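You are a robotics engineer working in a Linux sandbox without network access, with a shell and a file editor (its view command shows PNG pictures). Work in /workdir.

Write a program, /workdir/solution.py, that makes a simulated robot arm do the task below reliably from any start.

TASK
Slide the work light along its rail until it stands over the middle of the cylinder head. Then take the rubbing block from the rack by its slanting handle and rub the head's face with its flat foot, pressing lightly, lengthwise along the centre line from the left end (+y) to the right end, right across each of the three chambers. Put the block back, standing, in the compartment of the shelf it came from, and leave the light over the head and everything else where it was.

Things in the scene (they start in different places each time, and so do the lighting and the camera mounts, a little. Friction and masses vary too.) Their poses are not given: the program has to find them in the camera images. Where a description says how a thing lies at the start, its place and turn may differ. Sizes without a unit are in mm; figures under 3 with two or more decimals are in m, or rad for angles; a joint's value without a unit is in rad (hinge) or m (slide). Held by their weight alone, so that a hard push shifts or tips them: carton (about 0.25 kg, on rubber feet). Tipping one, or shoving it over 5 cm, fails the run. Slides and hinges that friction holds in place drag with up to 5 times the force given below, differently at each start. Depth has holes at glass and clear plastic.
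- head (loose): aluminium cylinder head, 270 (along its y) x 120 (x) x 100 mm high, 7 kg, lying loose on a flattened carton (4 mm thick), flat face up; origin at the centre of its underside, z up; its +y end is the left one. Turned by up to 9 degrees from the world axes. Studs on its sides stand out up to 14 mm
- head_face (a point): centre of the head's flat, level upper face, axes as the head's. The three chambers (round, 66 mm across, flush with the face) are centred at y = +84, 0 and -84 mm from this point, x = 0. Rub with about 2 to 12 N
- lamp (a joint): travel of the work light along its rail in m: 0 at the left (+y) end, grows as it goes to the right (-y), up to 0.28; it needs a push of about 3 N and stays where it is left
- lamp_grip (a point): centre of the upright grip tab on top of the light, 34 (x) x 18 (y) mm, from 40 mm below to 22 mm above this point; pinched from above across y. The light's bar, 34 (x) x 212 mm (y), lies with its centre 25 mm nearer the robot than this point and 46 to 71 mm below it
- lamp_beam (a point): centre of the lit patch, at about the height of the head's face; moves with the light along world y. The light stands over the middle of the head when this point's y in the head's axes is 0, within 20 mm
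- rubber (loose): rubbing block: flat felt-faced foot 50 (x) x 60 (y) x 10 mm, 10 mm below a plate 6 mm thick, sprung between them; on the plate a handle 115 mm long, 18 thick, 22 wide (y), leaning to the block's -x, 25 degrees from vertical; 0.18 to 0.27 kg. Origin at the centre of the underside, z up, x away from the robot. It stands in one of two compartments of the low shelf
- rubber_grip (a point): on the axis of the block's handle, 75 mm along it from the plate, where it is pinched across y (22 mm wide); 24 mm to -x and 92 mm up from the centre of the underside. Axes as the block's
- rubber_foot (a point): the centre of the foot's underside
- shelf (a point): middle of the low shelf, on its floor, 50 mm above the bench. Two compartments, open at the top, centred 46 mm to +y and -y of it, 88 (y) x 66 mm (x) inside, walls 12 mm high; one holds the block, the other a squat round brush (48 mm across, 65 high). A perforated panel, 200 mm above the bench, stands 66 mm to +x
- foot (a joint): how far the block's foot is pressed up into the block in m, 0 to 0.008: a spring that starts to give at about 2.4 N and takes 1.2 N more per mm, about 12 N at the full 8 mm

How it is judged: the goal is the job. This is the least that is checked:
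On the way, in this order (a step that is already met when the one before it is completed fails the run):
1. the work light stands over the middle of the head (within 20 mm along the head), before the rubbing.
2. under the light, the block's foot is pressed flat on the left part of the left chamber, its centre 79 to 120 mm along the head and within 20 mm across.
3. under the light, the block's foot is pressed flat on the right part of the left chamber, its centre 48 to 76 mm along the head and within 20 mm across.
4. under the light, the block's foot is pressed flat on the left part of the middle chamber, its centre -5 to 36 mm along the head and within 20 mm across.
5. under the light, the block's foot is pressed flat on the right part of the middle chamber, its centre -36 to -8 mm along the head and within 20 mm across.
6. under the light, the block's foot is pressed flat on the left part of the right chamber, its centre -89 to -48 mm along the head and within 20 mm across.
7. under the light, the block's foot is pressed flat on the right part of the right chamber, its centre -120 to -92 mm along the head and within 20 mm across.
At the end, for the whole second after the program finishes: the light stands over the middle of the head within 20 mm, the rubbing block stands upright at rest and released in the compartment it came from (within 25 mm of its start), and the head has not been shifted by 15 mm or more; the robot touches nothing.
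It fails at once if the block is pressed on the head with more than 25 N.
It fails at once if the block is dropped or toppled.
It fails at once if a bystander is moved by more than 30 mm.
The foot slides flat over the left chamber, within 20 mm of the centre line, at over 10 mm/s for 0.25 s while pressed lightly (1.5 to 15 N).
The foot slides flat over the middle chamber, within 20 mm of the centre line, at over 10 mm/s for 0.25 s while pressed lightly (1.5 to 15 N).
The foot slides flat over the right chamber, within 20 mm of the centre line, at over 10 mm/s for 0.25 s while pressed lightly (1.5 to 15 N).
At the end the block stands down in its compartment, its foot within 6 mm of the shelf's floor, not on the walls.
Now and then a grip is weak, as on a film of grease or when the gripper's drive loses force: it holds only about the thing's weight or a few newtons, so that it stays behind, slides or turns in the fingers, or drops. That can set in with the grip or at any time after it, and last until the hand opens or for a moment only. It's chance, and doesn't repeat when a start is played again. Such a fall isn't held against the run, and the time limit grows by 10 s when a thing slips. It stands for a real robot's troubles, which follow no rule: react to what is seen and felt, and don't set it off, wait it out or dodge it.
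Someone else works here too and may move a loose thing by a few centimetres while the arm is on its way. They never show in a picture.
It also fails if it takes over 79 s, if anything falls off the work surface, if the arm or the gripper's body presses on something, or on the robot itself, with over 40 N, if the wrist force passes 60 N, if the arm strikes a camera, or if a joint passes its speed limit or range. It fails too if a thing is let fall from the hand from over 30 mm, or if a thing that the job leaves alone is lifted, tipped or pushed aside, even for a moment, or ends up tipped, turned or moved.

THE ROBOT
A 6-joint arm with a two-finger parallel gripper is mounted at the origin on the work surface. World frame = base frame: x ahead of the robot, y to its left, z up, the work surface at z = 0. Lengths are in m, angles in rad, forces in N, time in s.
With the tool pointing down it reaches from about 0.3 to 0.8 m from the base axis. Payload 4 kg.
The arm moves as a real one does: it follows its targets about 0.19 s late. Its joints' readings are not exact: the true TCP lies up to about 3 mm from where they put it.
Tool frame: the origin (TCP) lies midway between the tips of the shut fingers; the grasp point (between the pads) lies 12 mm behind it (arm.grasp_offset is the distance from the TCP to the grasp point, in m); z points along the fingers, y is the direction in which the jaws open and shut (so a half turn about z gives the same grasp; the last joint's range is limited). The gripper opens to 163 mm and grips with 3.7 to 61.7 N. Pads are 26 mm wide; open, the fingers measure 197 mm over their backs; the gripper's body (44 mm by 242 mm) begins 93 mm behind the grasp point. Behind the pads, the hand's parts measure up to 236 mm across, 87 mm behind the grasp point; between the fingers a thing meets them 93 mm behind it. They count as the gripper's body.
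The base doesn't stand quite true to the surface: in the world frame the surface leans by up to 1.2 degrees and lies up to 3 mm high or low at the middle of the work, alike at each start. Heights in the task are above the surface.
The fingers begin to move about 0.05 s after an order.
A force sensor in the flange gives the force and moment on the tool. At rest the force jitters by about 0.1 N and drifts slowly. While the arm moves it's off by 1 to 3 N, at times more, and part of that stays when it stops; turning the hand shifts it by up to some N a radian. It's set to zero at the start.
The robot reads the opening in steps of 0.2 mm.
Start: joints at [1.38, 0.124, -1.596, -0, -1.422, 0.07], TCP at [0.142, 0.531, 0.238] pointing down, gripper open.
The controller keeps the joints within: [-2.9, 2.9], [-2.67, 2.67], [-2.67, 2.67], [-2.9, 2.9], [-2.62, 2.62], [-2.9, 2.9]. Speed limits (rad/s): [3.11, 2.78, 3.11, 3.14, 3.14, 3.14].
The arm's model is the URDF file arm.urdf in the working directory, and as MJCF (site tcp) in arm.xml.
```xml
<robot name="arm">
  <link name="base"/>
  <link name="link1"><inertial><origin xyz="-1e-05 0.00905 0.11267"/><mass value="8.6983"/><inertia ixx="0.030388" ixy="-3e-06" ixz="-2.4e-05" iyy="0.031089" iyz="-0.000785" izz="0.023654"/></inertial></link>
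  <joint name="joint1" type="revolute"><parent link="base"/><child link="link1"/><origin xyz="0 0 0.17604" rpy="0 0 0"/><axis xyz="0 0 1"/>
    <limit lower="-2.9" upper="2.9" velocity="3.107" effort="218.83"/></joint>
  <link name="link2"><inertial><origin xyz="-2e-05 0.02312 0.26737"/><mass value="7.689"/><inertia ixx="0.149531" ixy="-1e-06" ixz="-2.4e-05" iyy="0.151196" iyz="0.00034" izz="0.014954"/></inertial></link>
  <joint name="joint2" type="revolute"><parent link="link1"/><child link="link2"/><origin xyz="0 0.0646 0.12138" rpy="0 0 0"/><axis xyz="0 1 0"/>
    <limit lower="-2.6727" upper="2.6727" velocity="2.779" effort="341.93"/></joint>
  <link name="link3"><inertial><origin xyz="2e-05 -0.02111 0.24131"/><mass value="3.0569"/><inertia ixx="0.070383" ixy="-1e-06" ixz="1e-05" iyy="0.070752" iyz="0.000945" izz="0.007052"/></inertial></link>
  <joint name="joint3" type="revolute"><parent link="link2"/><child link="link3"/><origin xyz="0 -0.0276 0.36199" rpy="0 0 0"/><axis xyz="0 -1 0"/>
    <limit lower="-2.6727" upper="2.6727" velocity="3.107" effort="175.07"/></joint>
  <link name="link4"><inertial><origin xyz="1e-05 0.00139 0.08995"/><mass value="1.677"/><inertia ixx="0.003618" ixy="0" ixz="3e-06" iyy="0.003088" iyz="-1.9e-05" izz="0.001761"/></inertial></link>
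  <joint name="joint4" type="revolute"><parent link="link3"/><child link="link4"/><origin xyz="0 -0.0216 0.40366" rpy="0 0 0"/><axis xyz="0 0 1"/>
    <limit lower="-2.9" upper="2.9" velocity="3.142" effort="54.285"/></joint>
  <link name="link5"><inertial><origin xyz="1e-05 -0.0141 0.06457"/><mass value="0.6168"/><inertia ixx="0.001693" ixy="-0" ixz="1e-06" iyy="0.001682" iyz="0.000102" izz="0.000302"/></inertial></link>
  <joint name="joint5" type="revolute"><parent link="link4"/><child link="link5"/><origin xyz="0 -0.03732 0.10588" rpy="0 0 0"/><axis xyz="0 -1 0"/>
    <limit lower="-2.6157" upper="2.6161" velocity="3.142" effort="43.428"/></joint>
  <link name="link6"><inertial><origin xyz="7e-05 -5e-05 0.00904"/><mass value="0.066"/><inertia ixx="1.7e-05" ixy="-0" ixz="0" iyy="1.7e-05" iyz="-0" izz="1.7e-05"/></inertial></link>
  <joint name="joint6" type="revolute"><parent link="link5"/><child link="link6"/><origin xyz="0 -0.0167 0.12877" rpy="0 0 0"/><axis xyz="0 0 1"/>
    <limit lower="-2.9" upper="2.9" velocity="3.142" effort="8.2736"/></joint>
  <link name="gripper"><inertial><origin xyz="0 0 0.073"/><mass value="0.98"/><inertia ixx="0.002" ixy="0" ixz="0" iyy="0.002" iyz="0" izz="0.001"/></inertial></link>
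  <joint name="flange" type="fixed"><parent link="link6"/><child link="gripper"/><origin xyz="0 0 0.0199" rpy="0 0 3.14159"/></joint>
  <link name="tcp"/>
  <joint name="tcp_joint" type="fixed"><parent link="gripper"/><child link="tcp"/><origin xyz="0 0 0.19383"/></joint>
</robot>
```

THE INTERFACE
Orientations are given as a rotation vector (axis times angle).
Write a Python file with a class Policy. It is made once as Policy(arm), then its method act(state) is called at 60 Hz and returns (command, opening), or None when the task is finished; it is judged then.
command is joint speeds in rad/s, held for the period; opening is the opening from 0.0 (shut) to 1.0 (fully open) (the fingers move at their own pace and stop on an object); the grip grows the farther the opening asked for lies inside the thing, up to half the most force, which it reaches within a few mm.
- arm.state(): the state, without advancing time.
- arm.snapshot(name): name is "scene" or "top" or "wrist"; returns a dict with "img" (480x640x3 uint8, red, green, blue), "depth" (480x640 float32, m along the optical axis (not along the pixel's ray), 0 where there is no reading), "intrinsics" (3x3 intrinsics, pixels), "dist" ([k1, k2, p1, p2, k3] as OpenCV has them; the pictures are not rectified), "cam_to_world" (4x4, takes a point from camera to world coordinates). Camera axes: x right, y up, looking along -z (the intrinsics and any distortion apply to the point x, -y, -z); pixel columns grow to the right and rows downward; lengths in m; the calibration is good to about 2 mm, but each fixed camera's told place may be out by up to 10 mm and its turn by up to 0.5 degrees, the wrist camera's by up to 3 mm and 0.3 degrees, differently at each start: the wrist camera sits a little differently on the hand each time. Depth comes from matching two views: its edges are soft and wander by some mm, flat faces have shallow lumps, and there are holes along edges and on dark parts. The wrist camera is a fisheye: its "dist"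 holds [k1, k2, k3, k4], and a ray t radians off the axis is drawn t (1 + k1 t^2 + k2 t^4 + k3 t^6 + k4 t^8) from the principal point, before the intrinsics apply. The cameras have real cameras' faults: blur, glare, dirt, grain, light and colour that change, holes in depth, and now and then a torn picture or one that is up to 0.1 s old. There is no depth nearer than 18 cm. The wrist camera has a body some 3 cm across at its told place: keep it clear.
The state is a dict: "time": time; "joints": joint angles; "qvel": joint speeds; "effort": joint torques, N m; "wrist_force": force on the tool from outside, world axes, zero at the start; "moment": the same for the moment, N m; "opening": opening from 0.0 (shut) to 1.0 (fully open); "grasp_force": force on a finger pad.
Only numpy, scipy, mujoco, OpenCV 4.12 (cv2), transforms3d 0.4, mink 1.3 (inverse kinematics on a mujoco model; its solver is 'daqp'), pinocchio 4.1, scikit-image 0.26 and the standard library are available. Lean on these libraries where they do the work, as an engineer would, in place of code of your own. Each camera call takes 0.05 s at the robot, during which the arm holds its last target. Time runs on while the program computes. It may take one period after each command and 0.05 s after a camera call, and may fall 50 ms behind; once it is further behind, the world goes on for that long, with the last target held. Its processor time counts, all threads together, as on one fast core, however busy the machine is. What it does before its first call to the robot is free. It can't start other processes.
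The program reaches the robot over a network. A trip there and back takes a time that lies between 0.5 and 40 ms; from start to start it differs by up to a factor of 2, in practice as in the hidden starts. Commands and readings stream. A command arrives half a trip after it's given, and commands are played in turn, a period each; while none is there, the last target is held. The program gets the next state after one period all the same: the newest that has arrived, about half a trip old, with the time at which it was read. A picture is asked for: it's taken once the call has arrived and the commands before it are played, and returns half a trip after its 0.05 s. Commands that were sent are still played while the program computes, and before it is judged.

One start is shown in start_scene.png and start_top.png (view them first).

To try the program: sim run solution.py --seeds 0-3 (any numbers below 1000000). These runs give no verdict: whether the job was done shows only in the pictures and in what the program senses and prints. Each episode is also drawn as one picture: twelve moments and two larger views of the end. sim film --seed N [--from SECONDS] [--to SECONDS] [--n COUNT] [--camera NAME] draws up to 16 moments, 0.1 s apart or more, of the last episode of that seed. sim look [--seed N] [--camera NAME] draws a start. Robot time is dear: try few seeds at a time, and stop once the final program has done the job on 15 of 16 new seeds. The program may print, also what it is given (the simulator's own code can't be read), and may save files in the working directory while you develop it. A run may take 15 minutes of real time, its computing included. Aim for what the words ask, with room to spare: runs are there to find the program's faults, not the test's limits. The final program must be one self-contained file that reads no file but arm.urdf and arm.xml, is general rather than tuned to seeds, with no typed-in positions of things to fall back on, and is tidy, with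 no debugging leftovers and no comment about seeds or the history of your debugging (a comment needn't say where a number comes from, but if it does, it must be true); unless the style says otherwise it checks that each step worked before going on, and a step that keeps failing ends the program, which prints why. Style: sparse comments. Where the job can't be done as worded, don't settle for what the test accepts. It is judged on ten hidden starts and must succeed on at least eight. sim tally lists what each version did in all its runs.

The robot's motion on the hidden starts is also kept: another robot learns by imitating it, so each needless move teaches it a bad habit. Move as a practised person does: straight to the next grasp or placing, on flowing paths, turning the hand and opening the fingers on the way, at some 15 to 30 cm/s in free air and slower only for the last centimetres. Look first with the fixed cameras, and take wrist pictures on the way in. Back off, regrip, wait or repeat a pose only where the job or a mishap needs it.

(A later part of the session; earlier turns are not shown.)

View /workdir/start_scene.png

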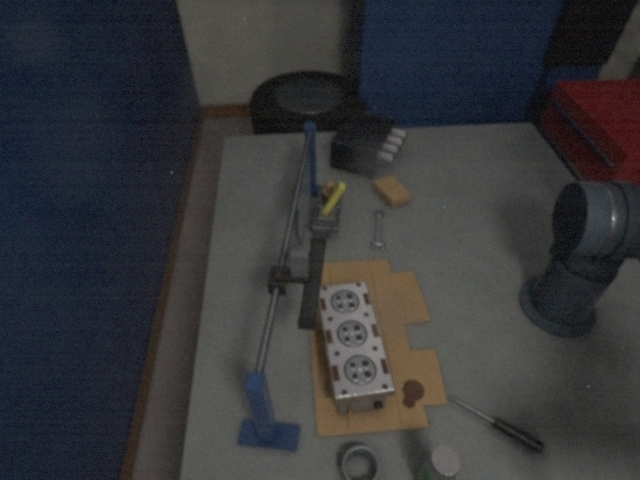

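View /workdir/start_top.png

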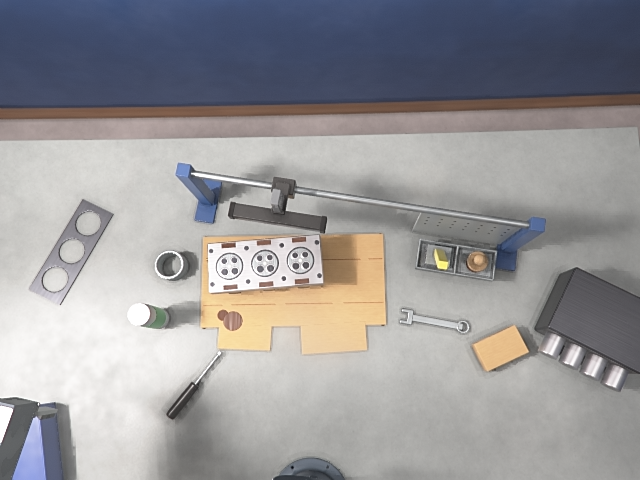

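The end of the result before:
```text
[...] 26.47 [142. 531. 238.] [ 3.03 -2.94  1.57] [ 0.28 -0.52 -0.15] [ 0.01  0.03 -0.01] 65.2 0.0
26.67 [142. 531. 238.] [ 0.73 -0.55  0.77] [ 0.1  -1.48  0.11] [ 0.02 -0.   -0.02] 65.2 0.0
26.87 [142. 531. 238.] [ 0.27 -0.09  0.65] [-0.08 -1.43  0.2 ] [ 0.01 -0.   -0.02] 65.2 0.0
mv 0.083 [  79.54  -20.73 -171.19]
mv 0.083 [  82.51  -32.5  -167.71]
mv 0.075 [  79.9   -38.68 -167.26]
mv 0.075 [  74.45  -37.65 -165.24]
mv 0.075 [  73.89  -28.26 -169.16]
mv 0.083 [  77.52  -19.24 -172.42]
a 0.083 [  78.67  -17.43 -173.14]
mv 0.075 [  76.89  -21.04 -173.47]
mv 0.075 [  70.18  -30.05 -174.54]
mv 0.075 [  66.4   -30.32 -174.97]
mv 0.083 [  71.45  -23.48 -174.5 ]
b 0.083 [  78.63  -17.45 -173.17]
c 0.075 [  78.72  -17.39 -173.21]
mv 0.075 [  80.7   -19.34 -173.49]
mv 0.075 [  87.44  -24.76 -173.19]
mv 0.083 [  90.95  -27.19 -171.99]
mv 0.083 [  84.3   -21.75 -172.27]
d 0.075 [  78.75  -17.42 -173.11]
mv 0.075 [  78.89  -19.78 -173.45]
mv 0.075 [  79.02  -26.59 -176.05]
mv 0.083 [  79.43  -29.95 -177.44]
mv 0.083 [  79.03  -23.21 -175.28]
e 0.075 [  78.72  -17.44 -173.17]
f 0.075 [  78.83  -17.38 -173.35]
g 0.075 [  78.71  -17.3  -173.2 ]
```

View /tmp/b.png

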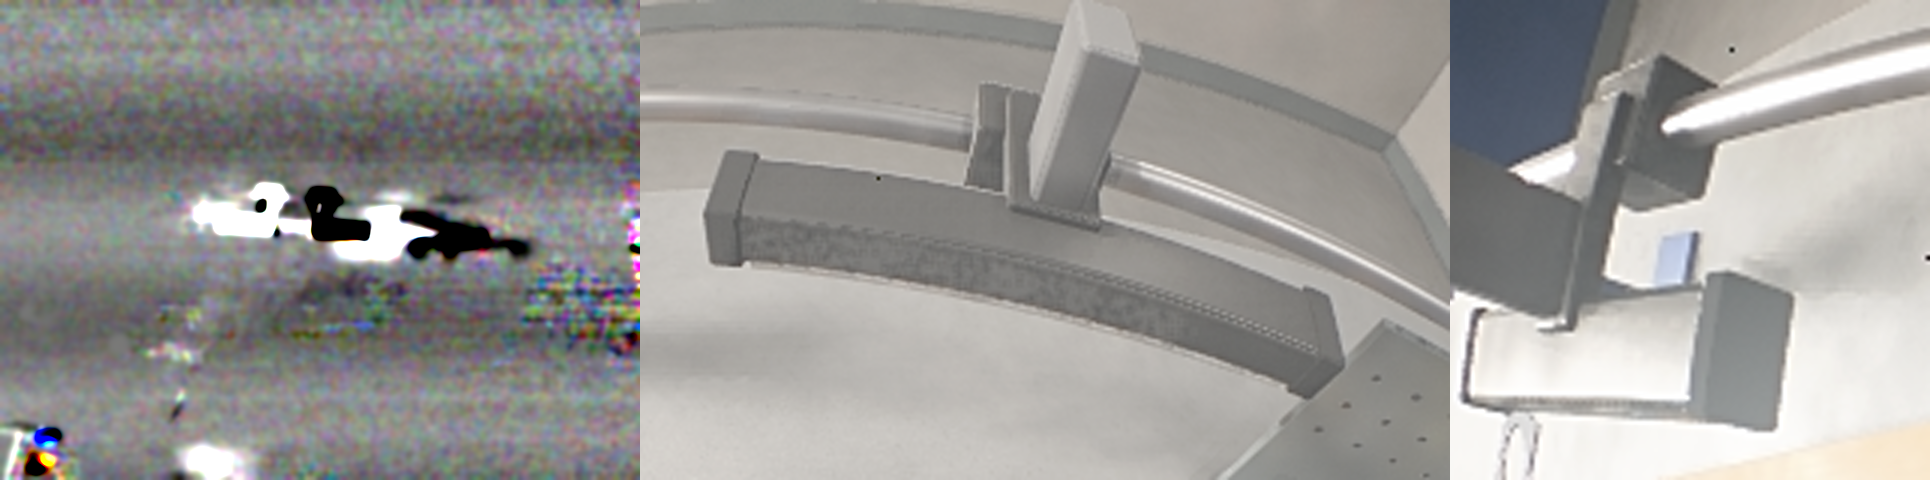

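```bash
cd /workdir; cat > dev/v.py <<'E'
import sys;sys.path.insert(0,'dev')
from u import *
import glob;sn=[pickle.load(open(f,'rb')) for f in sorted(glob.glob('data/ex/*.pkl'))]
W=[s for s in sn if s['name']=='wrist']
ims=[W[-2]['img'][200:320,220:380],W[-3]['img'][180:300,230:390],W[-5]['img'][180:300,250:410],W[-1]['img'][140:260,460:620]]
def score(im):
    h=cv2.cvtColor(im,cv2.COLOR_RGB2HSV);m=cv2.inRange(h,(22,80,40),(38,255,255));return np.dstack([m,m,m])
r1=np.hstack([cv2.resize(i[:,:,::-1],None,fx=3,fy=3,interpolation=cv2.INTER_NEAREST) for i in ims])
r2=np.hstack([cv2.resize(score(i),None,fx=3,fy=3,interpolation=cv2.INTER_NEAREST) for i in ims])
T=[]
np.set_printoptions(precision=3,suppress=True)
for i in range(8):
    d=pickle.load(open(f'data/s{i}.pkl','rb'));im=d['top'][0]['img'][190:290,365:485];T.append(im)
    h=cv2.cvtColor(cv2.blur(im,(3,3)),cv2.COLOR_RGB2HSV).reshape(-1,3);h=h[h[:,1]>80]
    print(np.bincount(h[:,0],minlength=40)[10:40])
    P=cloud(d['wrist'][0]);p=P[np.isfinite(P[...,0])];p=p[np.hypot(p[:,0]-.15,p[:,1]-.55)<.45];q=p[abs(p[:,2])<.03]
    for t in [.01,.006,.004,.004]:
            c=np.linalg.lstsq(np.c_[q[:,0]-.5,q[:,1],np.ones(len(q))],q[:,2],rcond=None)[0]
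            h=p[:,2]-np.c_[p[:,0]-.5,p[:,1],np.ones(len(p))]@c;q=p[abs(h)<t]
    print(np.degrees(c[:2]),c[2]*1000,(c@[-.35,.55,1])*1000)
r3=np.hstack([cv2.resize(i[:,:,::-1],None,fx=2,fy=2,interpolation=cv2.INTER_NEAREST) for i in T])
r4=np.hstack([cv2.resize(score(i),None,fx=2,fy=2,interpolation=cv2.INTER_NEAREST) for i in T])
cv2.imwrite('/tmp/b.png',np.vstack([r1,r2,r3,r4]))
for s in W:
    P=cloud(s);p=P[np.isfinite(P[...,0])];p=p[np.hypot(p[:,0]-.5,p[:,1])<.45];q=p[abs(p[:,2])<.03]
    for t in [.01,.006,.004,.003]:
            c=np.linalg.lstsq(np.c_[q[:,0]-.5,q[:,1],np.ones(len(q))],q[:,2],rcond=None)[0]
            h=p[:,2]-np.c_[p[:,0]-.5,p[:,1],np.ones(len(p))]@c;q=p[abs(h)<t]
    t=p[(h>.305)&(h<.33)&(p[:,0]>.59)&(p[:,0]<.7)]
    print(s['tag'],np.degrees(c[:2]),(c[2]*1000).round(1),np.percentile(t,[2,98],axis=0).mean(0)*1000 if len(t) else '', len(t))
E
python dev/v.py
```

View /tmp/b.png

```text
[  0   0   0   0 224 235  17   0   0   0   0   0   0   0   0   0   0   8
  65  46   0   0   0   0   0   0   0   0   0   0]
[-0.295 -0.775] 0.0010421665745199787 -5.631033646548044
[  0   0   0   0   2 317   1  53  42   0   0   0   0   0   0   0   0   0
   0  41  55  14   2   0   0   0   0   0   0   0]
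[-0.134 -0.84 ] 1.9407546400020865 -5.300882094747003
[  0   0   0   1   3  66 217 183 140  23   8  16  18  65 126  27   1   0
   0   0   0   0   0   0   0   0   0   0   0   0]
[ 0.08  -0.817] 1.0874522096527777 -7.238689996831718
[  0   0   0   0   7 353 491 116  24   4   0   3  55  42  59  21   0   0
   0   0   0   0   0   0   0   0   0   0   0   0]
[-0.201 -0.831] 2.1486844263167204 -4.605380830781829
[  0   0   0   0   4  59 618  63  12   0   0   0  20  87  84  17   0   0
   0   0   0   0   0   0   0   0   0   0   0   0]
[-0.13  -0.855] -1.8139813844642823 -9.231754007382552
[ 0  0  0  0  0  0  5  2  0  0  0  0  0  0  0  8 16 52 18  0  0  0  0  0
  0  0  0  0  0  0]
[-0.032 -0.781] -2.5259036687173215 -9.82152869760527
[  0   2  19  78 144  92  67  39  10   2   0  10  22  42  36  22  17  38
   0   0   0   0   0   0   0   0   0   0   0   0]
[-0.161 -0.854] 1.993505835334043 -5.218256756241315
[  0   0   0   0   0   5 175 658  41  17  14  10   3   0  16  43  36  52
  48   2   0   0   0   0   0   0   0   0   0   0]
[-0.041 -0.964] 3.9973837401143113 -5.005536746389895
mv [ 0.07  -0.988] 2.2  0
mv [ 0.034 -1.135] 3.1  0
mv [ 0.029 -0.995] 2.0 [647.152  41.141 311.988] 71
mv [ 0.    -1.079] 1.8 [647.631  46.138 312.474] 154
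mv [-0.022 -1.098] 1.4 [646.096  48.021 312.026] 262
mv [-0.045 -1.085] 1.1 [647.864  46.834 311.79 ] 316
a [-0.059 -1.079] 1.0 [647.959  47.172 312.038] 307
mv [-0.059 -1.077] 1.0 [648.157  47.156 312.02 ] 298
mv [-0.106 -1.065] 0.8 [648.876  47.961 311.412] 397
mv [-0.214 -1.021] 0.2 [649.547  49.333 311.462] 609
mv [-0.274 -1.036] -0.3 [650.453  49.576 310.937] 710
b [-0.285 -1.043] -0.4 [650.975  48.857 310.989] 678
c [-0.428 -1.036] 0.3 [611.34  193.231 307.082] 4
mv [-0.342 -0.987] -0.6 [632.94  -68.734 312.608] 673
mv [-0.364 -0.947] -0.7 [632.512 -69.414 312.802] 778
mv [-0.39  -0.829] -0.5 [631.83  -70.562 312.347] 795
mv [-0.378 -0.703] -0.1 [631.225 -71.258 311.929] 691
d [-0.374 -0.679] -0.0 [632.263 -70.335 311.888] 644
mv [-0.371 -0.682] -0.1 [631.424 -71.118 311.698] 621
mv [-0.363 -0.649] -0.1 [631.678 -70.16  311.701] 600
mv [-0.425 -0.58 ] 0.1 [633.351 -69.205 309.813] 205
mv [-0.491 -0.571] 0.3  0
e [-0.479 -0.583] 0.3  0
f [-0.577 -0.566] 0.6  0
g [-0.359 -0.723] 0.1  0
```

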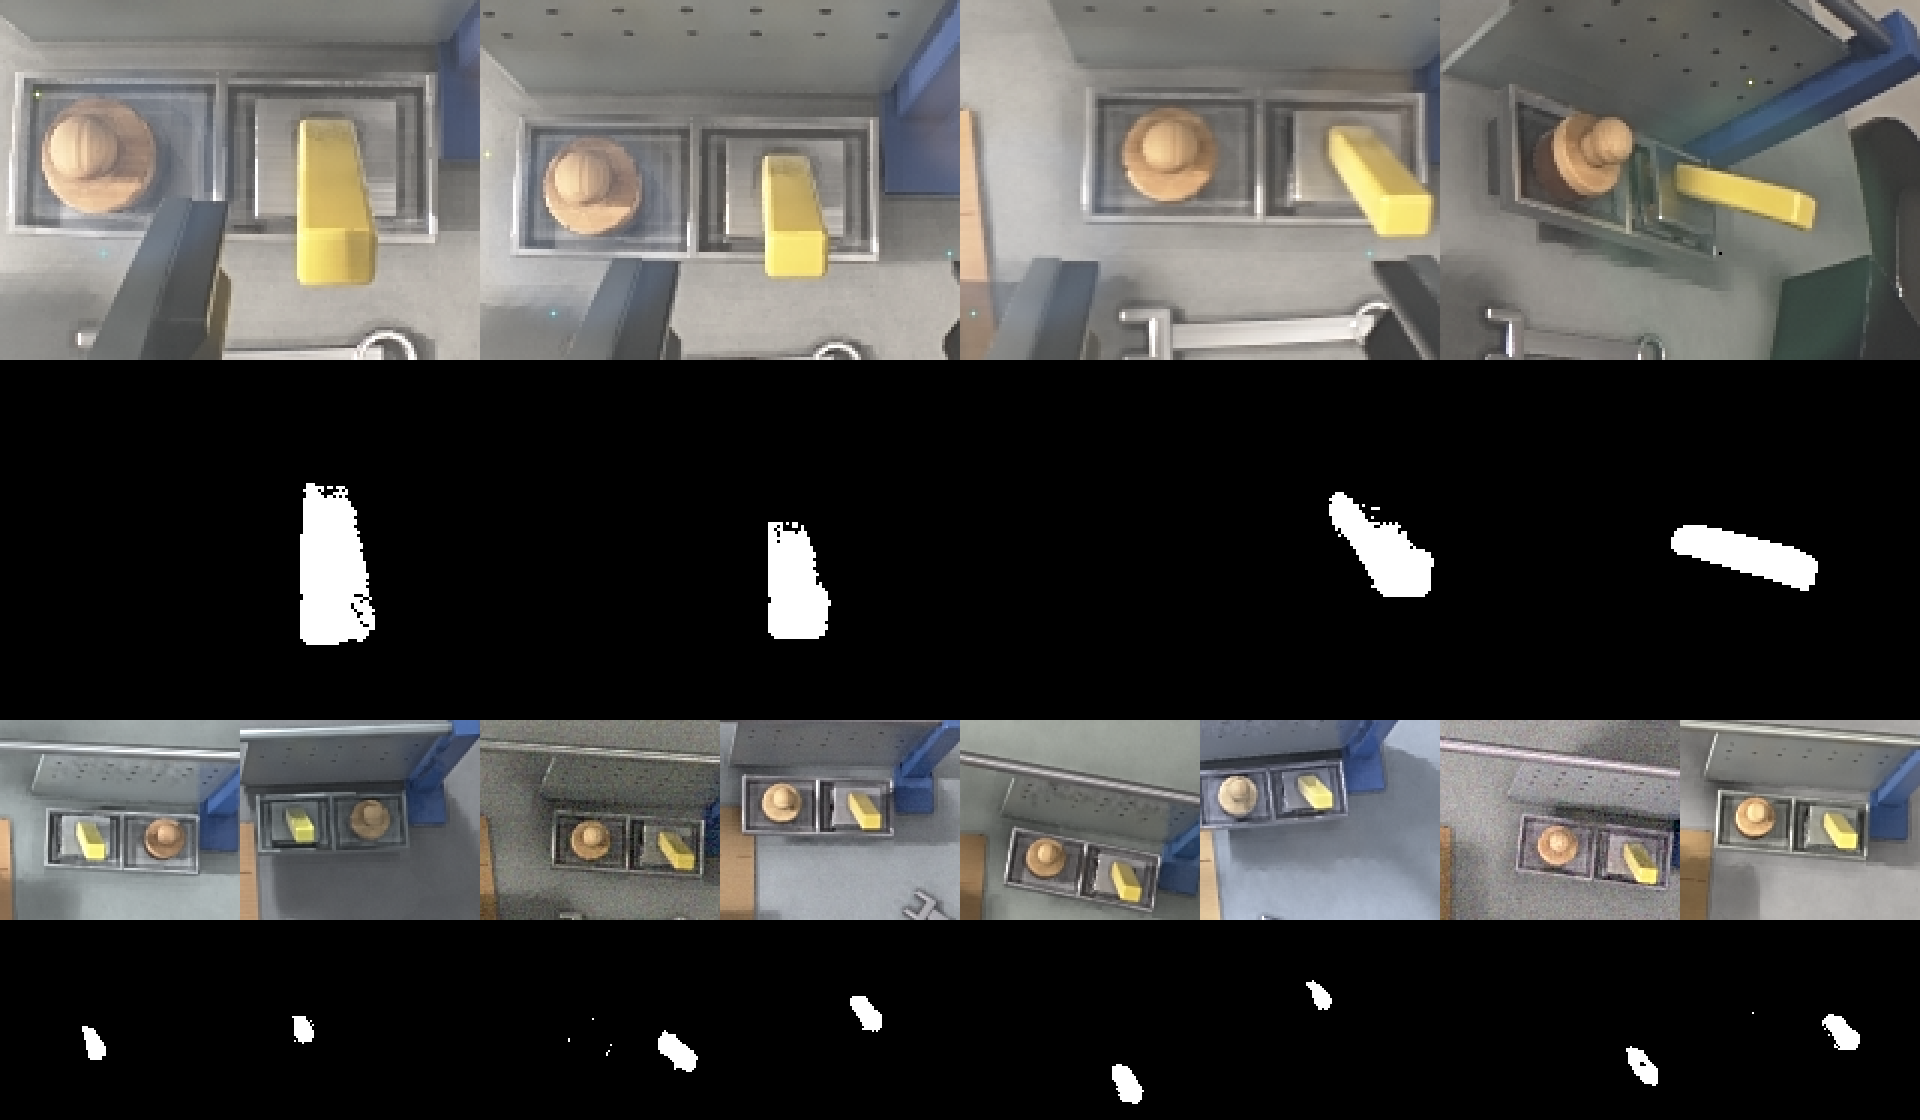

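```bash
cd /workdir; cat > solution.py <<'E'
"""Slide the work light over the cylinder head, rub the head with the block, put the block back.

Poses are [x, y, z, yaw, pitch, roll] in the bench frame (z = 0 on the work surface).
The hand's frame lies at the grasp point, with z back along the fingers and y across the jaws.
"""
from collections import Counter, deque
from pathlib import Path

import cv2
import mink
import mujoco
import numpy as np
from scipy.optimize import least_squares
from scipy.spatial.transform import Rotation

cv2.setNumThreads(1)

DT = 1 / 60
X, Y, Z, YAW, PITCH, ROLL = range(6)
FULL_OPENING = 0.163
READY_OPENING = 0.062
JOINT_SPEED = 1.8
TRAVEL_SPEED = 0.27
RAMP = 0.45
TRIES = 4

HEAD_SIZE, FACE_Z = (0.120, 0.270), 0.104
SHELF_SIZE, SHELF_Z, WALL = (0.074, 0.188), 0.050, 0.012
COMPARTMENT_Y = 0.046
RAIL_Z, TAB_TOP, TAB_GRIP_Z, TAB_WIDTH = 0.245, 0.320, 0.300, 0.018
BAR_FROM_TAB = 0.025
LEAN = np.radians(25)
GRIP = np.array([-0.024, 0, 0.092, 0, -LEAN, 0])
HANDLE_HALF = np.array([0.009, 0.011, 0.0575])
HANDLE_MIDDLE = np.array([0, 0, -0.0175])
FOOT_HALF = (0.025, 0.030)
PLATE_TOP = 0.026
CARRY_Z = 0.132

RUB_FROM, RUB_TO = 0.106, -0.107
RUB_SPEED, RUB_FORCE = 0.065, 6.5
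LIGHT_TOLERANCE = 0.009


class Mishap(Exception):
    """A step did not work; it may be tried again."""


class Failure(Exception):
    """The job cannot go on."""


# ---------------------------------------------------------------- geometry

def matrix(pose):
    m = np.eye(4)
    m[:3, :3] = Rotation.from_euler("ZYX", pose[3:]).as_matrix()
    m[:3, 3] = pose[:3]
    return m


def pose_of(m):
    return np.r_[m[:3, 3], Rotation.from_matrix(m[:3, :3]).as_euler("ZYX")]


def offset(x=0.0, y=0.0, z=0.0, yaw=0.0, pitch=0.0):
    return np.array([x, y, z, yaw, pitch, 0.0])


def compose(pose, local):
    return pose_of(matrix(pose) @ matrix(local))


def relative(pose, other):
    return pose_of(np.linalg.inv(matrix(pose)) @ matrix(other))


def transform(m, points):
    return points @ m[:3, :3].T + m[:3, 3]


def gap(a, b):
    return np.linalg.norm(a[:3] - b[:3])


def box_distance(points, half):
    d = np.abs(points) - half
    return np.linalg.norm(np.maximum(d, 0), axis=-1) + np.minimum(d.max(-1), 0)


def plane_frame(plane, about):
    """Frame on the plane z = a x + b y + c that keeps the x and y of the point `about`."""
    m = matrix([0, 0, 0, 0, -np.arctan(plane[0]), np.arctan(plane[1])])
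    m[:3, 3] = np.r_[about, plane @ np.r_[about, 1]] - m[:3, :2] @ about
    return m


# ---------------------------------------------------------------- vision

class View:
    """One picture, with its camera placed by the 4x4 `correction`."""

    def __init__(self, shot, correction):
        self.img, self.depth = shot["img"], shot["depth"]
        self.k = np.array(shot["intrinsics"], float)
        self.dist = np.array(shot["dist"], float)
        self.lens = cv2.fisheye if len(self.dist) == 4 else cv2
        self.camera = correction @ shot["cam_to_world"] @ np.diag([1.0, -1, -1, 1])

    def rays(self, pixels):
        flat = self.lens.undistortPoints(pixels.reshape(-1, 1, 2).astype(float), self.k, self.dist)
        return np.c_[flat[:, 0], np.ones(len(flat))]

    def points(self, pixels):
        depth = self.depth[pixels[:, 1], pixels[:, 0]]
        seen = depth > 0
        if not seen.any():
            return np.zeros((0, 3))
        return transform(self.camera, self.rays(pixels[seen]) * depth[seen, None])

    def pixels_near(self, centre, radius):
        """Image window (rows, columns) that holds a ball, or None if it is out of view."""
        corners = centre + radius * np.r_[np.eye(3), -np.eye(3)]
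        local = transform(np.linalg.inv(self.camera), corners)
        if local[:, 2].min() < 0.01:
            return None
        uv = self.lens.projectPoints(local[None], np.zeros(3), np.zeros(3), self.k, self.dist)[0]
        low = np.maximum(uv.reshape(-1, 2).min(0), 0).astype(int)
        high = np.minimum(uv.reshape(-1, 2).max(0), self.depth.shape[::-1]).astype(int)
        return np.s_[low[1]:high[1], low[0]:high[0]] if (high - low > 8).all() else None

    def cloud(self, window=np.s_[0:480, 0:640], step=1):
        rows, cols = np.mgrid[window][:, ::step, ::step]
        return self.points(np.c_[cols.ravel(), rows.ravel()])

    def heights(self, pose, half, cell):
        """Grid on the level plane through `pose`, and the height seen along the ray through each cell."""
        count = np.round(np.asarray(half) / cell).astype(int)
        i, j = np.meshgrid(*(np.arange(2 * n + 1) for n in count))
        grid = np.array([[cell, 0, -cell * count[0]], [0, cell, -cell * count[1]], [0, 0, 0], [0, 0, 1]])
        homography = (np.linalg.inv(self.camera) @ matrix(pose) @ grid)[:3]
        maps = self.lens.initUndistortRectifyMap(
            self.k, self.dist, np.eye(3), np.linalg.inv(homography), i.shape[::-1], cv2.CV_32FC1)
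        depth = cv2.remap(self.depth, *maps, cv2.INTER_NEAREST)
        to_plane = homography[2, 0] * i + homography[2, 1] * j + homography[2, 2]
        eye = self.camera[2, 3]
        height = eye + (pose[Z] - eye) * depth / np.maximum(to_plane, 1e-3)
        height[(depth <= 0) | (to_plane < 0.05)] = np.nan
        return cell * np.dstack([i - count[0], j - count[1]]), height


def fit_bench(view, about):
    """Plane z = a x + b y + c of the work surface, in the frame of the view."""
    points = view.cloud(step=6)
    points = points[np.linalg.norm(points[:, :2] - about, axis=1) < 0.6]
    terms = np.c_[points[:, :2], np.ones(len(points))]
    plane = np.zeros(3)
    for band in (0.035, 0.012, 0.006, 0.004, 0.004):
        near = np.abs(points[:, Z] - terms @ plane) < band
        if near.sum() < 200:
            return None
        plane = np.linalg.lstsq(terms[near], points[near, Z], rcond=None)[0]
    return plane


def find_slab(view, guess, size, top, reach, below=0.010, above=0.012):
    """Pose of a level rectangle of known size and height; hidden parts count neither way."""
    cell, half = (0.003 if reach < 0.1 else 0.004), np.array(size) / 2
    plane = offset(guess[X], guess[Y], top - below / 2, guess[YAW])
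    xy, height = view.heights(plane, half + reach + 0.03, cell)
    label = (np.abs(height - top - (above - below) / 2) < (above + below) / 2).astype(np.float32)
    label -= height < top - below

    rim = int(0.02 / cell)
    template = np.pad(np.ones(np.round(2 * half[::-1] / cell).astype(int), np.float32), rim, constant_values=-1)
    corner = cv2.minMaxLoc(cv2.matchTemplate(label, template, cv2.TM_CCORR))[3]
    fit = np.r_[xy[0, 0] + cell * (corner + (np.array(template.shape[::-1]) - 1) / 2), 0]
    xy, label = xy[label != 0], label[label != 0]

    def outside(p, cells):
        c, s = np.cos(p[2]), np.sin(p[2])
        return np.abs((cells - p[:2]) @ [[c, -s], [s, c]]) - half

    for soft in (0.012, 0.005):
        near = np.abs(outside(fit, xy).max(1)) < 2.5 * soft
        if near.sum() < 50:
            return None
        cells, wanted = xy[near], label[near]
        fit = least_squares(lambda p: np.tanh(outside(p, cells).max(1) / soft) + wanted, fit,
                            x_scale=[1, 1, 10], ftol=1e-4, max_nfev=15).x

    edge = outside(fit, xy)
    for axis in (X, Y):
        for side in (-1, 1):
            strip = (np.abs(edge[:, axis] + side * 0.009) < 0.005) & (edge[:, 1 - axis] < 0)
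            agree = label[strip] == side
            if agree.sum() * cell ** 2 / 0.010 < 0.4 * size[1 - axis] or agree.mean() < 0.7:
                return None
    return compose(plane, offset(fit[0], fit[1], below / 2, fit[2]))


def find_head(view, guess, reach=0.06):
    return find_slab(view, guess, HEAD_SIZE, FACE_Z, reach)


def find_shelf(view, guess, reach=0.025):
    rim = find_slab(view, guess, SHELF_SIZE, SHELF_Z + WALL, reach, below=0.024, above=0.02)
    return None if rim is None else rim - offset(z=WALL)


def find_rail(points):
    """Pose of the longest line at the rail's height, with its y axis along it."""
    xy = points[np.abs(points[:, Z] - RAIL_Z) < 0.02, :2]
    if len(xy) < 100:
        return None
    best = np.zeros(0, int)
    for yaw in np.radians(np.arange(-20, 21)):
        across = xy @ [np.cos(yaw), np.sin(yaw)]
        cells = np.unique(np.round(across / 0.01) * 1000 + np.round(xy[:, Y] / 0.02) + 500) // 1000
        rows, length = np.unique(cells, return_counts=True)
        if length.max() > len(best):
            best, line = np.zeros(length.max()), np.abs(across - 0.01 * rows[length.argmax()]) < 0.015
    if len(best) * 0.02 < 0.4:
        return None
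    dy, dx, y, x = cv2.fitLine(xy[line, ::-1].astype(np.float32), cv2.DIST_L1, 0, 1e-4, 1e-4).ravel()
    return offset(x, y, RAIL_Z, -np.arctan(dx / dy))


def tab_among(points, yaw):
    """Pinch pose of the light's grip tab, the only thing among `points` that stands so high."""
    points = points[np.abs(points[:, Z] - TAB_TOP) < 0.014]
    if len(points) < 20:
        return None
    middle = offset(*np.median(points[:, :2], axis=0), TAB_GRIP_Z, yaw)
    local = transform(np.linalg.inv(matrix(middle)), points)[:, :2]
    local = local[np.linalg.norm(local, axis=1) < 0.035]
    if len(local) < 20:
        return None
    low, high = np.percentile(local, [3, 97], axis=0)
    if np.abs(high - low - [0.034, TAB_WIDTH]).max() > 0.013:
        return None
    return compose(middle, offset(*(low + high) / 2))


def find_tab(view, guess):
    window = view.pixels_near(guess[:3] + [0, 0, 0.02], 0.06)
    if window is None:
        return None
    points = view.cloud(window, step=1 + view.depth[window].size // 12000)
    return tab_among(points[np.linalg.norm(points[:, :2] - guess[:2], axis=1) < 0.05], guess[YAW])


def handle_corners():
    """The part of the handle above the plate, in the grip's frame."""
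    corners = []
    for x in (-HANDLE_HALF[X], HANDLE_HALF[X]):
        root = (PLATE_TOP - GRIP[Z] - x * np.sin(LEAN)) / np.cos(LEAN)
        corners += [(x, y, z) for y in (-HANDLE_HALF[Y], HANDLE_HALF[Y])
                    for z in (root, HANDLE_MIDDLE[Z] + HANDLE_HALF[Z])]
    return np.array(corners)


def yellow_patch(view, window):
    """Outline and inner pixels of the strongest yellow patch in an image window."""
    img = cv2.GaussianBlur(view.img[window].astype(np.float32), (0, 0), 0.8)
    img *= np.clip(np.median(img) / (np.median(img.reshape(-1, 3), axis=0) + 1), 0.85, 1.15)
    red, green, blue = cv2.split(img)
    yellow = green - blue - 1.2 * np.abs(red - green)
    peak = cv2.blur(yellow, (3, 3)).max()
    if peak < 22:
        return None
    mask = cv2.morphologyEx((yellow > 0.3 * peak).astype(np.uint8), cv2.MORPH_OPEN, np.ones((3, 3)))
    count, labels = cv2.connectedComponents(mask)
    if count < 2:
        return None
    strength = np.bincount(labels.ravel(), (np.maximum(yellow, 0) ** 3).ravel())
    patch = (labels == 1 + strength[1:].argmax()).astype(np.uint8)
    origin = [window[1].start, window[0].start]
    outline = cv2.convexHull(cv2.findNonZero(patch))[:, 0] + origin
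    inner = np.argwhere(cv2.erode(patch, np.ones((3, 3))))[:, ::-1] + origin
    return outline, inner[::1 + len(inner) // 60]


def fit_handle(view, patch, grip, free):
    """Fit the handle to a patch's outline and depth, varying the `free` entries of the pose `grip`.

    Returns the grip's pose and the outline's mean misfit in m."""
    outline, points = view.rays(patch[0]) @ view.camera[:3, :3].T, view.points(patch[1])
    eye = view.camera[:3, 3]
    facing = Rotation.align_vectors([outline.mean(0)], [[0, 0, 1]])[0].as_matrix()
    angles = np.linspace(0, 2 * np.pi, 24, endpoint=False)
    directions = np.array([np.cos(angles), np.sin(angles)])
    corners, distance = handle_corners(), np.linalg.norm(grip[:3] - eye)

    def extent(rays):
        rays = rays @ facing
        return distance * (rays[:, :2] / rays[:, 2:] @ directions).max(0)

    seen = extent(outline)

    def misfit(p):
        pose = grip.copy()
        pose[free] = p[:-1]
        m = matrix(pose)
        surface = box_distance((points - m[:3, 3]) @ m[:3, :3] - HANDLE_MIDDLE, HANDLE_HALF)
        return np.r_[extent(transform(m, corners) - eye) + p[-1] - seen, 0.25 * surface, p[-1]] / 0.001

    fit = least_squares(misfit, np.r_[grip[free], 0], loss="soft_l1", x_scale="jac", ftol=1e-4, max_nfev=25)
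    pose = grip.copy()
    pose[free] = fit.x[:-1]
    return pose, 0.001 * np.abs(fit.fun[:len(seen)]).mean()


def find_block(view, guess, free=(X, Y, YAW), radius=0.10, tolerance=0.0025):
    grip = compose(guess, GRIP)
    window = view.pixels_near(compose(grip, offset(*HANDLE_MIDDLE))[:3], radius)
    patch = window and yellow_patch(view, window)
    if patch is None:
        return None
    grip, misfit = fit_handle(view, patch, grip, list(free))
    return compose(grip, relative(GRIP, offset())) if misfit < tolerance else None
E
cat > dev/t1.py <<'E'
import sys,time,glob,pickle;sys.path.insert(0,'.')
from solution import *
np.set_printoptions(precision=1,suppress=True,linewidth=220)
def f(p): return None if p is None else np.r_[p[:3]*1000,np.degrees(p[3:4])]
about=np.array([.5,0])
for i in range(8):
  d=pickle.load(open(f'data/s{i}.pkl','rb'))
  for s in d['top']:
    t=time.time()
    pl=fit_bench(View(s,np.eye(4)),about); v=View(s,np.linalg.inv(plane_frame(pl,about)))
    pts=v.cloud(step=2); pts=pts[pts[:,0]>.3]
    rail=find_rail(pts); tab=tab_among(v.cloud(v.pixels_near(np.median(pts[abs(pts[:,2]-.32)<.014],0),.05)),rail[3])
    head=find_head(v,offset(.5,0),.3)
    sh=find_shelf(v,compose(rail,offset(-.066,-.2)),.3)
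    b=find_block(v,sh,(X,Y),.13,.006)
    print(i,f(rail),f(tab),f(relative(rail,tab))[0].round(),f(head),f(sh),f(relative(rail,sh))[0].round(),None if b is None else f(relative(sh,b)),round(time.time()-t,3))
  if i==2: keep=(tab,head,sh,b)
tab,head,sh,b=keep
B=np.linalg.inv(plane_frame(np.array([-.002,-.0135,.002]),about))
for k,fn in enumerate(sorted(glob.glob('data/ex/*.pkl'))):
    s=pickle.load(open(fn,'rb'))
    if s['name']!='wrist': continue
    v=View(s,B);o=[];T=[]
    for g in [lambda:find_tab(v,tab if k<18 else tab+offset(-.02,-.12)),lambda:find_head(v,head),lambda:find_shelf(v,sh),lambda:find_block(v,b)]:
        t=time.time();o.append(f(g()));T.append(round((time.time()-t)*1000))
    print(s['tag'],*o,T)
E
OMP_NUM_THREADS=1 python dev/t1.py
```

```text
0 [673.1 -80.4 245.   -4.1] [642.4 102.1 300.   -4.1] -44.0 [497.7   2.7 104.   -8.5] [ 592.1 -323.2   50.    -3.6] -63.0 [-0.5 47.9  0.  -0. ] 0.347
0 [687.   97.6 245.   -4.4] [640.7 101.4 300.   -4.4] -47.0 [497.5   2.1 104.  -10.2] [ 592.3 -322.8   50.    -4.9] -62.0 [-1.6 47.3  0.  -0. ] 0.219
1 [672.3 -61.2 245.   -0.3] [628.6 196.6 300.   -0.3] -45.0 [417.    9.2 104.   -8.9] [ 608.5 -268.7   50.     0.2] -63.0 [-4.8 47.1  0.  -0. ] 0.117
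1 [671.6 -82.9 245.   -0.4] [627.9 197.5 300.   -0.4] -46.0 [415.9   9.5 104.   -9.1] [ 608.6 -268.8   50.    -0.1] -62.0 [-4.9 47.1  0.  -0. ] 0.077
2 [ 666.5 -192.1  245.    -9. ] [658.1  50.7 300.   -9. ] -46.0 [478.  -18.5 104.    3.8] [ 576.5 -357.5   50.    -8.2] -63.0 [ -4.3 -42.3   0.   -0. ] 0.089
2 [ 650.8 -287.9  245.    -9. ] [659.8  51.4 300.   -9. ] -44.0 [477.8 -18.  104.    3.7] [ 576.4 -356.7   50.    -8.6] -63.0 [ -5.5 -43.1   0.   -0. ] 0.083
3 [685.4 -84.7 245.   -0. ] [641.8 155.  300.   -0. ] -44.0 [444.8  32.3 104.    0.4] [ 624.1 -272.7   50.    -1.5] -61.0 [ -4.9 -47.2   0.    0. ] 0.055
3 [686.4 -26.  245.    0. ] [642.6 155.6 300.    0. ] -44.0 [445.3  32.3 104.   -0.5] [ 624.3 -272.3   50.    -2.1] -62.0 [ -4.9 -47.9   0.   -0. ] 0.055
4 [ 657.3 -144.5  245.    -6.8] [646.8 142.7 300.   -6.8] -44.0 [505.1  60.8 104.   -5. ] [ 577.1 -311.1   50.    -7.6] -60.0 [ -5.8 -42.    0.   -0. ] 0.127
4 [666.3 -65.2 245.   -6.8] [645.  141.7 300.   -6.8] -46.0 [504.9  62.2 104.   -4.2] [ 577.8 -310.5   50.    -6.3] -59.0 [ -7.6 -42.2   0.    0. ] 0.093
5 [696.5  31.2 245.   -0.2] [651.8 177.6 300.   -0.2] -45.0 [484.9  21.2 104.   -7.4] [ 631.3 -266.8   50.     0. ] -64.0 [ -5.2 -44.2   0.    0. ] 0.107
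5 [695.5 -46.4 245.   -0.3] [655.2 177.  300.   -0.3] -42.0 [485.4  19.6 104.   -7.6] [ 632.6 -264.8   50.     0.2] -62.0 [ -5.7 -45.9   0.    0. ] 0.13
6 [ 666.  -267.   245.    -6.5] [659.   50.2 300.   -6.5] -43.0 [480.2   6.7 104.   -1.9] [ 591.7 -370.3   50.    -6.9] -62.0 [ -8.9 -43.5   0.    0. ] 0.123
6 [697.9  18.3 245.   -6.5] [657.4  47.7 300.   -6.5] -44.0 [481.2   4.7 104.   -2.3] [ 590.2 -371.2   50.    -6.4] -63.0 [ -8.  -42.2   0.    0. ] 0.141
7 [695.9 113.9 245.    0.6] [648.  156.  300.    0.6] -47.0 [529.3   2.  104.   -4.5] [ 638.7 -285.3   50.    -0.8] -61.0 [ -3.2 -46.9   0.    0. ] 0.109
7 [695.4 135.4 245.    0.7] [649.3 156.5 300.    0.7] -46.0 [528.1   2.1 104.   -3.4] [ 638.6 -283.4   50.    -0.3] -62.0 [ -3.3 -48.6   0.    0. ] 0.127
mv None None None None [1, 14, 4, 1]
mv None None None None [1, 17, 4, 2]
mv [644.6  43.1 300.   -9. ] [463.3 -22.6 104.    2.9] None None [3, 28, 6, 1]
mv [645.7  43.8 300.   -9. ] [464.4 -26.8 104.    3.2] None None [4, 40, 40, 31]
mv [645.6  43.6 300.   -9. ] [464.9 -26.3 104.    3. ] None [ 550.2 -406.5   50.   -11.2] [4, 30, 32, 22]
mv [647.   43.8 300.   -9. ] [464.4 -26.1 104.    3.2] None [ 549.5 -406.7   50.   -11.2] [4, 31, 26, 21]
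a [646.6  43.9 300.   -9. ] [464.6 -26.1 104.    3.2] None [ 549.1 -408.    50.    -9.7] [3, 33, 27, 22]
mv [647.5  43.4 300.   -9. ] [464.7 -25.8 104.    2.9] None [ 549.1 -406.1   50.   -10.6] [4, 33, 30, 22]
mv [647.4  44.2 300.   -9. ] [465.2 -25.8 104.    3.2] None [ 549.3 -406.3   50.    -8.4] [5, 33, 29, 23]
mv [648.6  45.3 300.   -9. ] [466.5 -25.4 104.    3.3] None [ 549.5 -403.5   50.    -4.6] [4, 30, 22, 22]
mv [650.9  45.1 300.   -9. ] [467.  -25.1 104.    3.7] None [ 548.1 -403.1   50.    -3.1] [3, 32, 23, 15]
b [650.9  44.4 300.   -9. ] [467.1 -24.8 104.    3.2] None [ 549.3 -402.3   50.    -5.3] [3, 24, 17, 17]
c None [465.6 -25.1 104.    2.9] None [ 549.8 -401.5   50.   -10. ] [2, 22, 16, 10]
mv [632.9 -73.6 300.   -9. ] [467.3 -24.7 104.    2.7] [ 558.5 -362.3   50.   -10.8] [ 549.3 -403.9   50.    -5.5] [3, 22, 18, 13]
mv [632.  -74.2 300.   -9. ] [468.2 -24.3 104.    3.3] [ 560.6 -363.1   50.   -10.1] [ 549.9 -402.8   50.    -4.9] [3, 22, 18, 18]
mv [631.6 -74.6 300.   -9. ] [468.  -24.6 104.    3.6] [ 562.9 -362.6   50.    -9.5] [ 551.3 -402.8   50.    -6.1] [2, 25, 13, 10]
mv [630.9 -74.7 300.   -9. ] [466.9 -25.5 104.    3.5] [ 563.7 -362.6   50.    -9.7] [ 551.6 -404.2   50.    -7.6] [3, 22, 19, 12]
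d [630.9 -74.7 300.   -9. ] [467.8 -25.7 104.    3.6] [ 563.8 -362.7   50.    -9.8] [ 551.9 -403.5   50.    -6.1] [5, 21, 16, 12]
mv [630.8 -75.7 300.   -9. ] [467.5 -25.6 104.    3.3] [ 564.1 -362.9   50.    -9.7] [ 551.7 -403.5   50.    -6.7] [5, 29, 26, 20]
mv [631.4 -75.  300.   -9. ] [467.9 -26.1 104.    3. ] [ 564.3 -362.    50.   -10. ] [ 552.4 -404.1   50.    -8.7] [6, 32, 15, 9]
mv [632.7 -75.2 300.   -9. ] [467.8 -26.1 104.    3.8] [ 565.  -361.3   50.    -9.7] [ 553.1 -403.4   50.    -7.5] [3, 18, 17, 21]
mv None [468.4 -27.7 104.    3.5] [ 566.  -360.2   50.    -9.4] [ 553.5 -402.7   50.    -6.7] [2, 33, 26, 23]
e None [468.5 -27.5 104.    3.3] [ 566.1 -359.8   50.   -10.2] [ 553.1 -402.9   50.    -8.1] [3, 35, 24, 19]
f None [468.6 -27.4 104.    3.5] [ 566.2 -359.2   50.    -9.8] [ 555.1 -401.7   50.    -8.1] [1, 30, 25, 18]
g None [466.3 -25.5 104.    3.3] [ 563.  -363.    50.    -8.7] [ 551.2 -405.    50.   -17.4] [3, 38, 27, 17]
```

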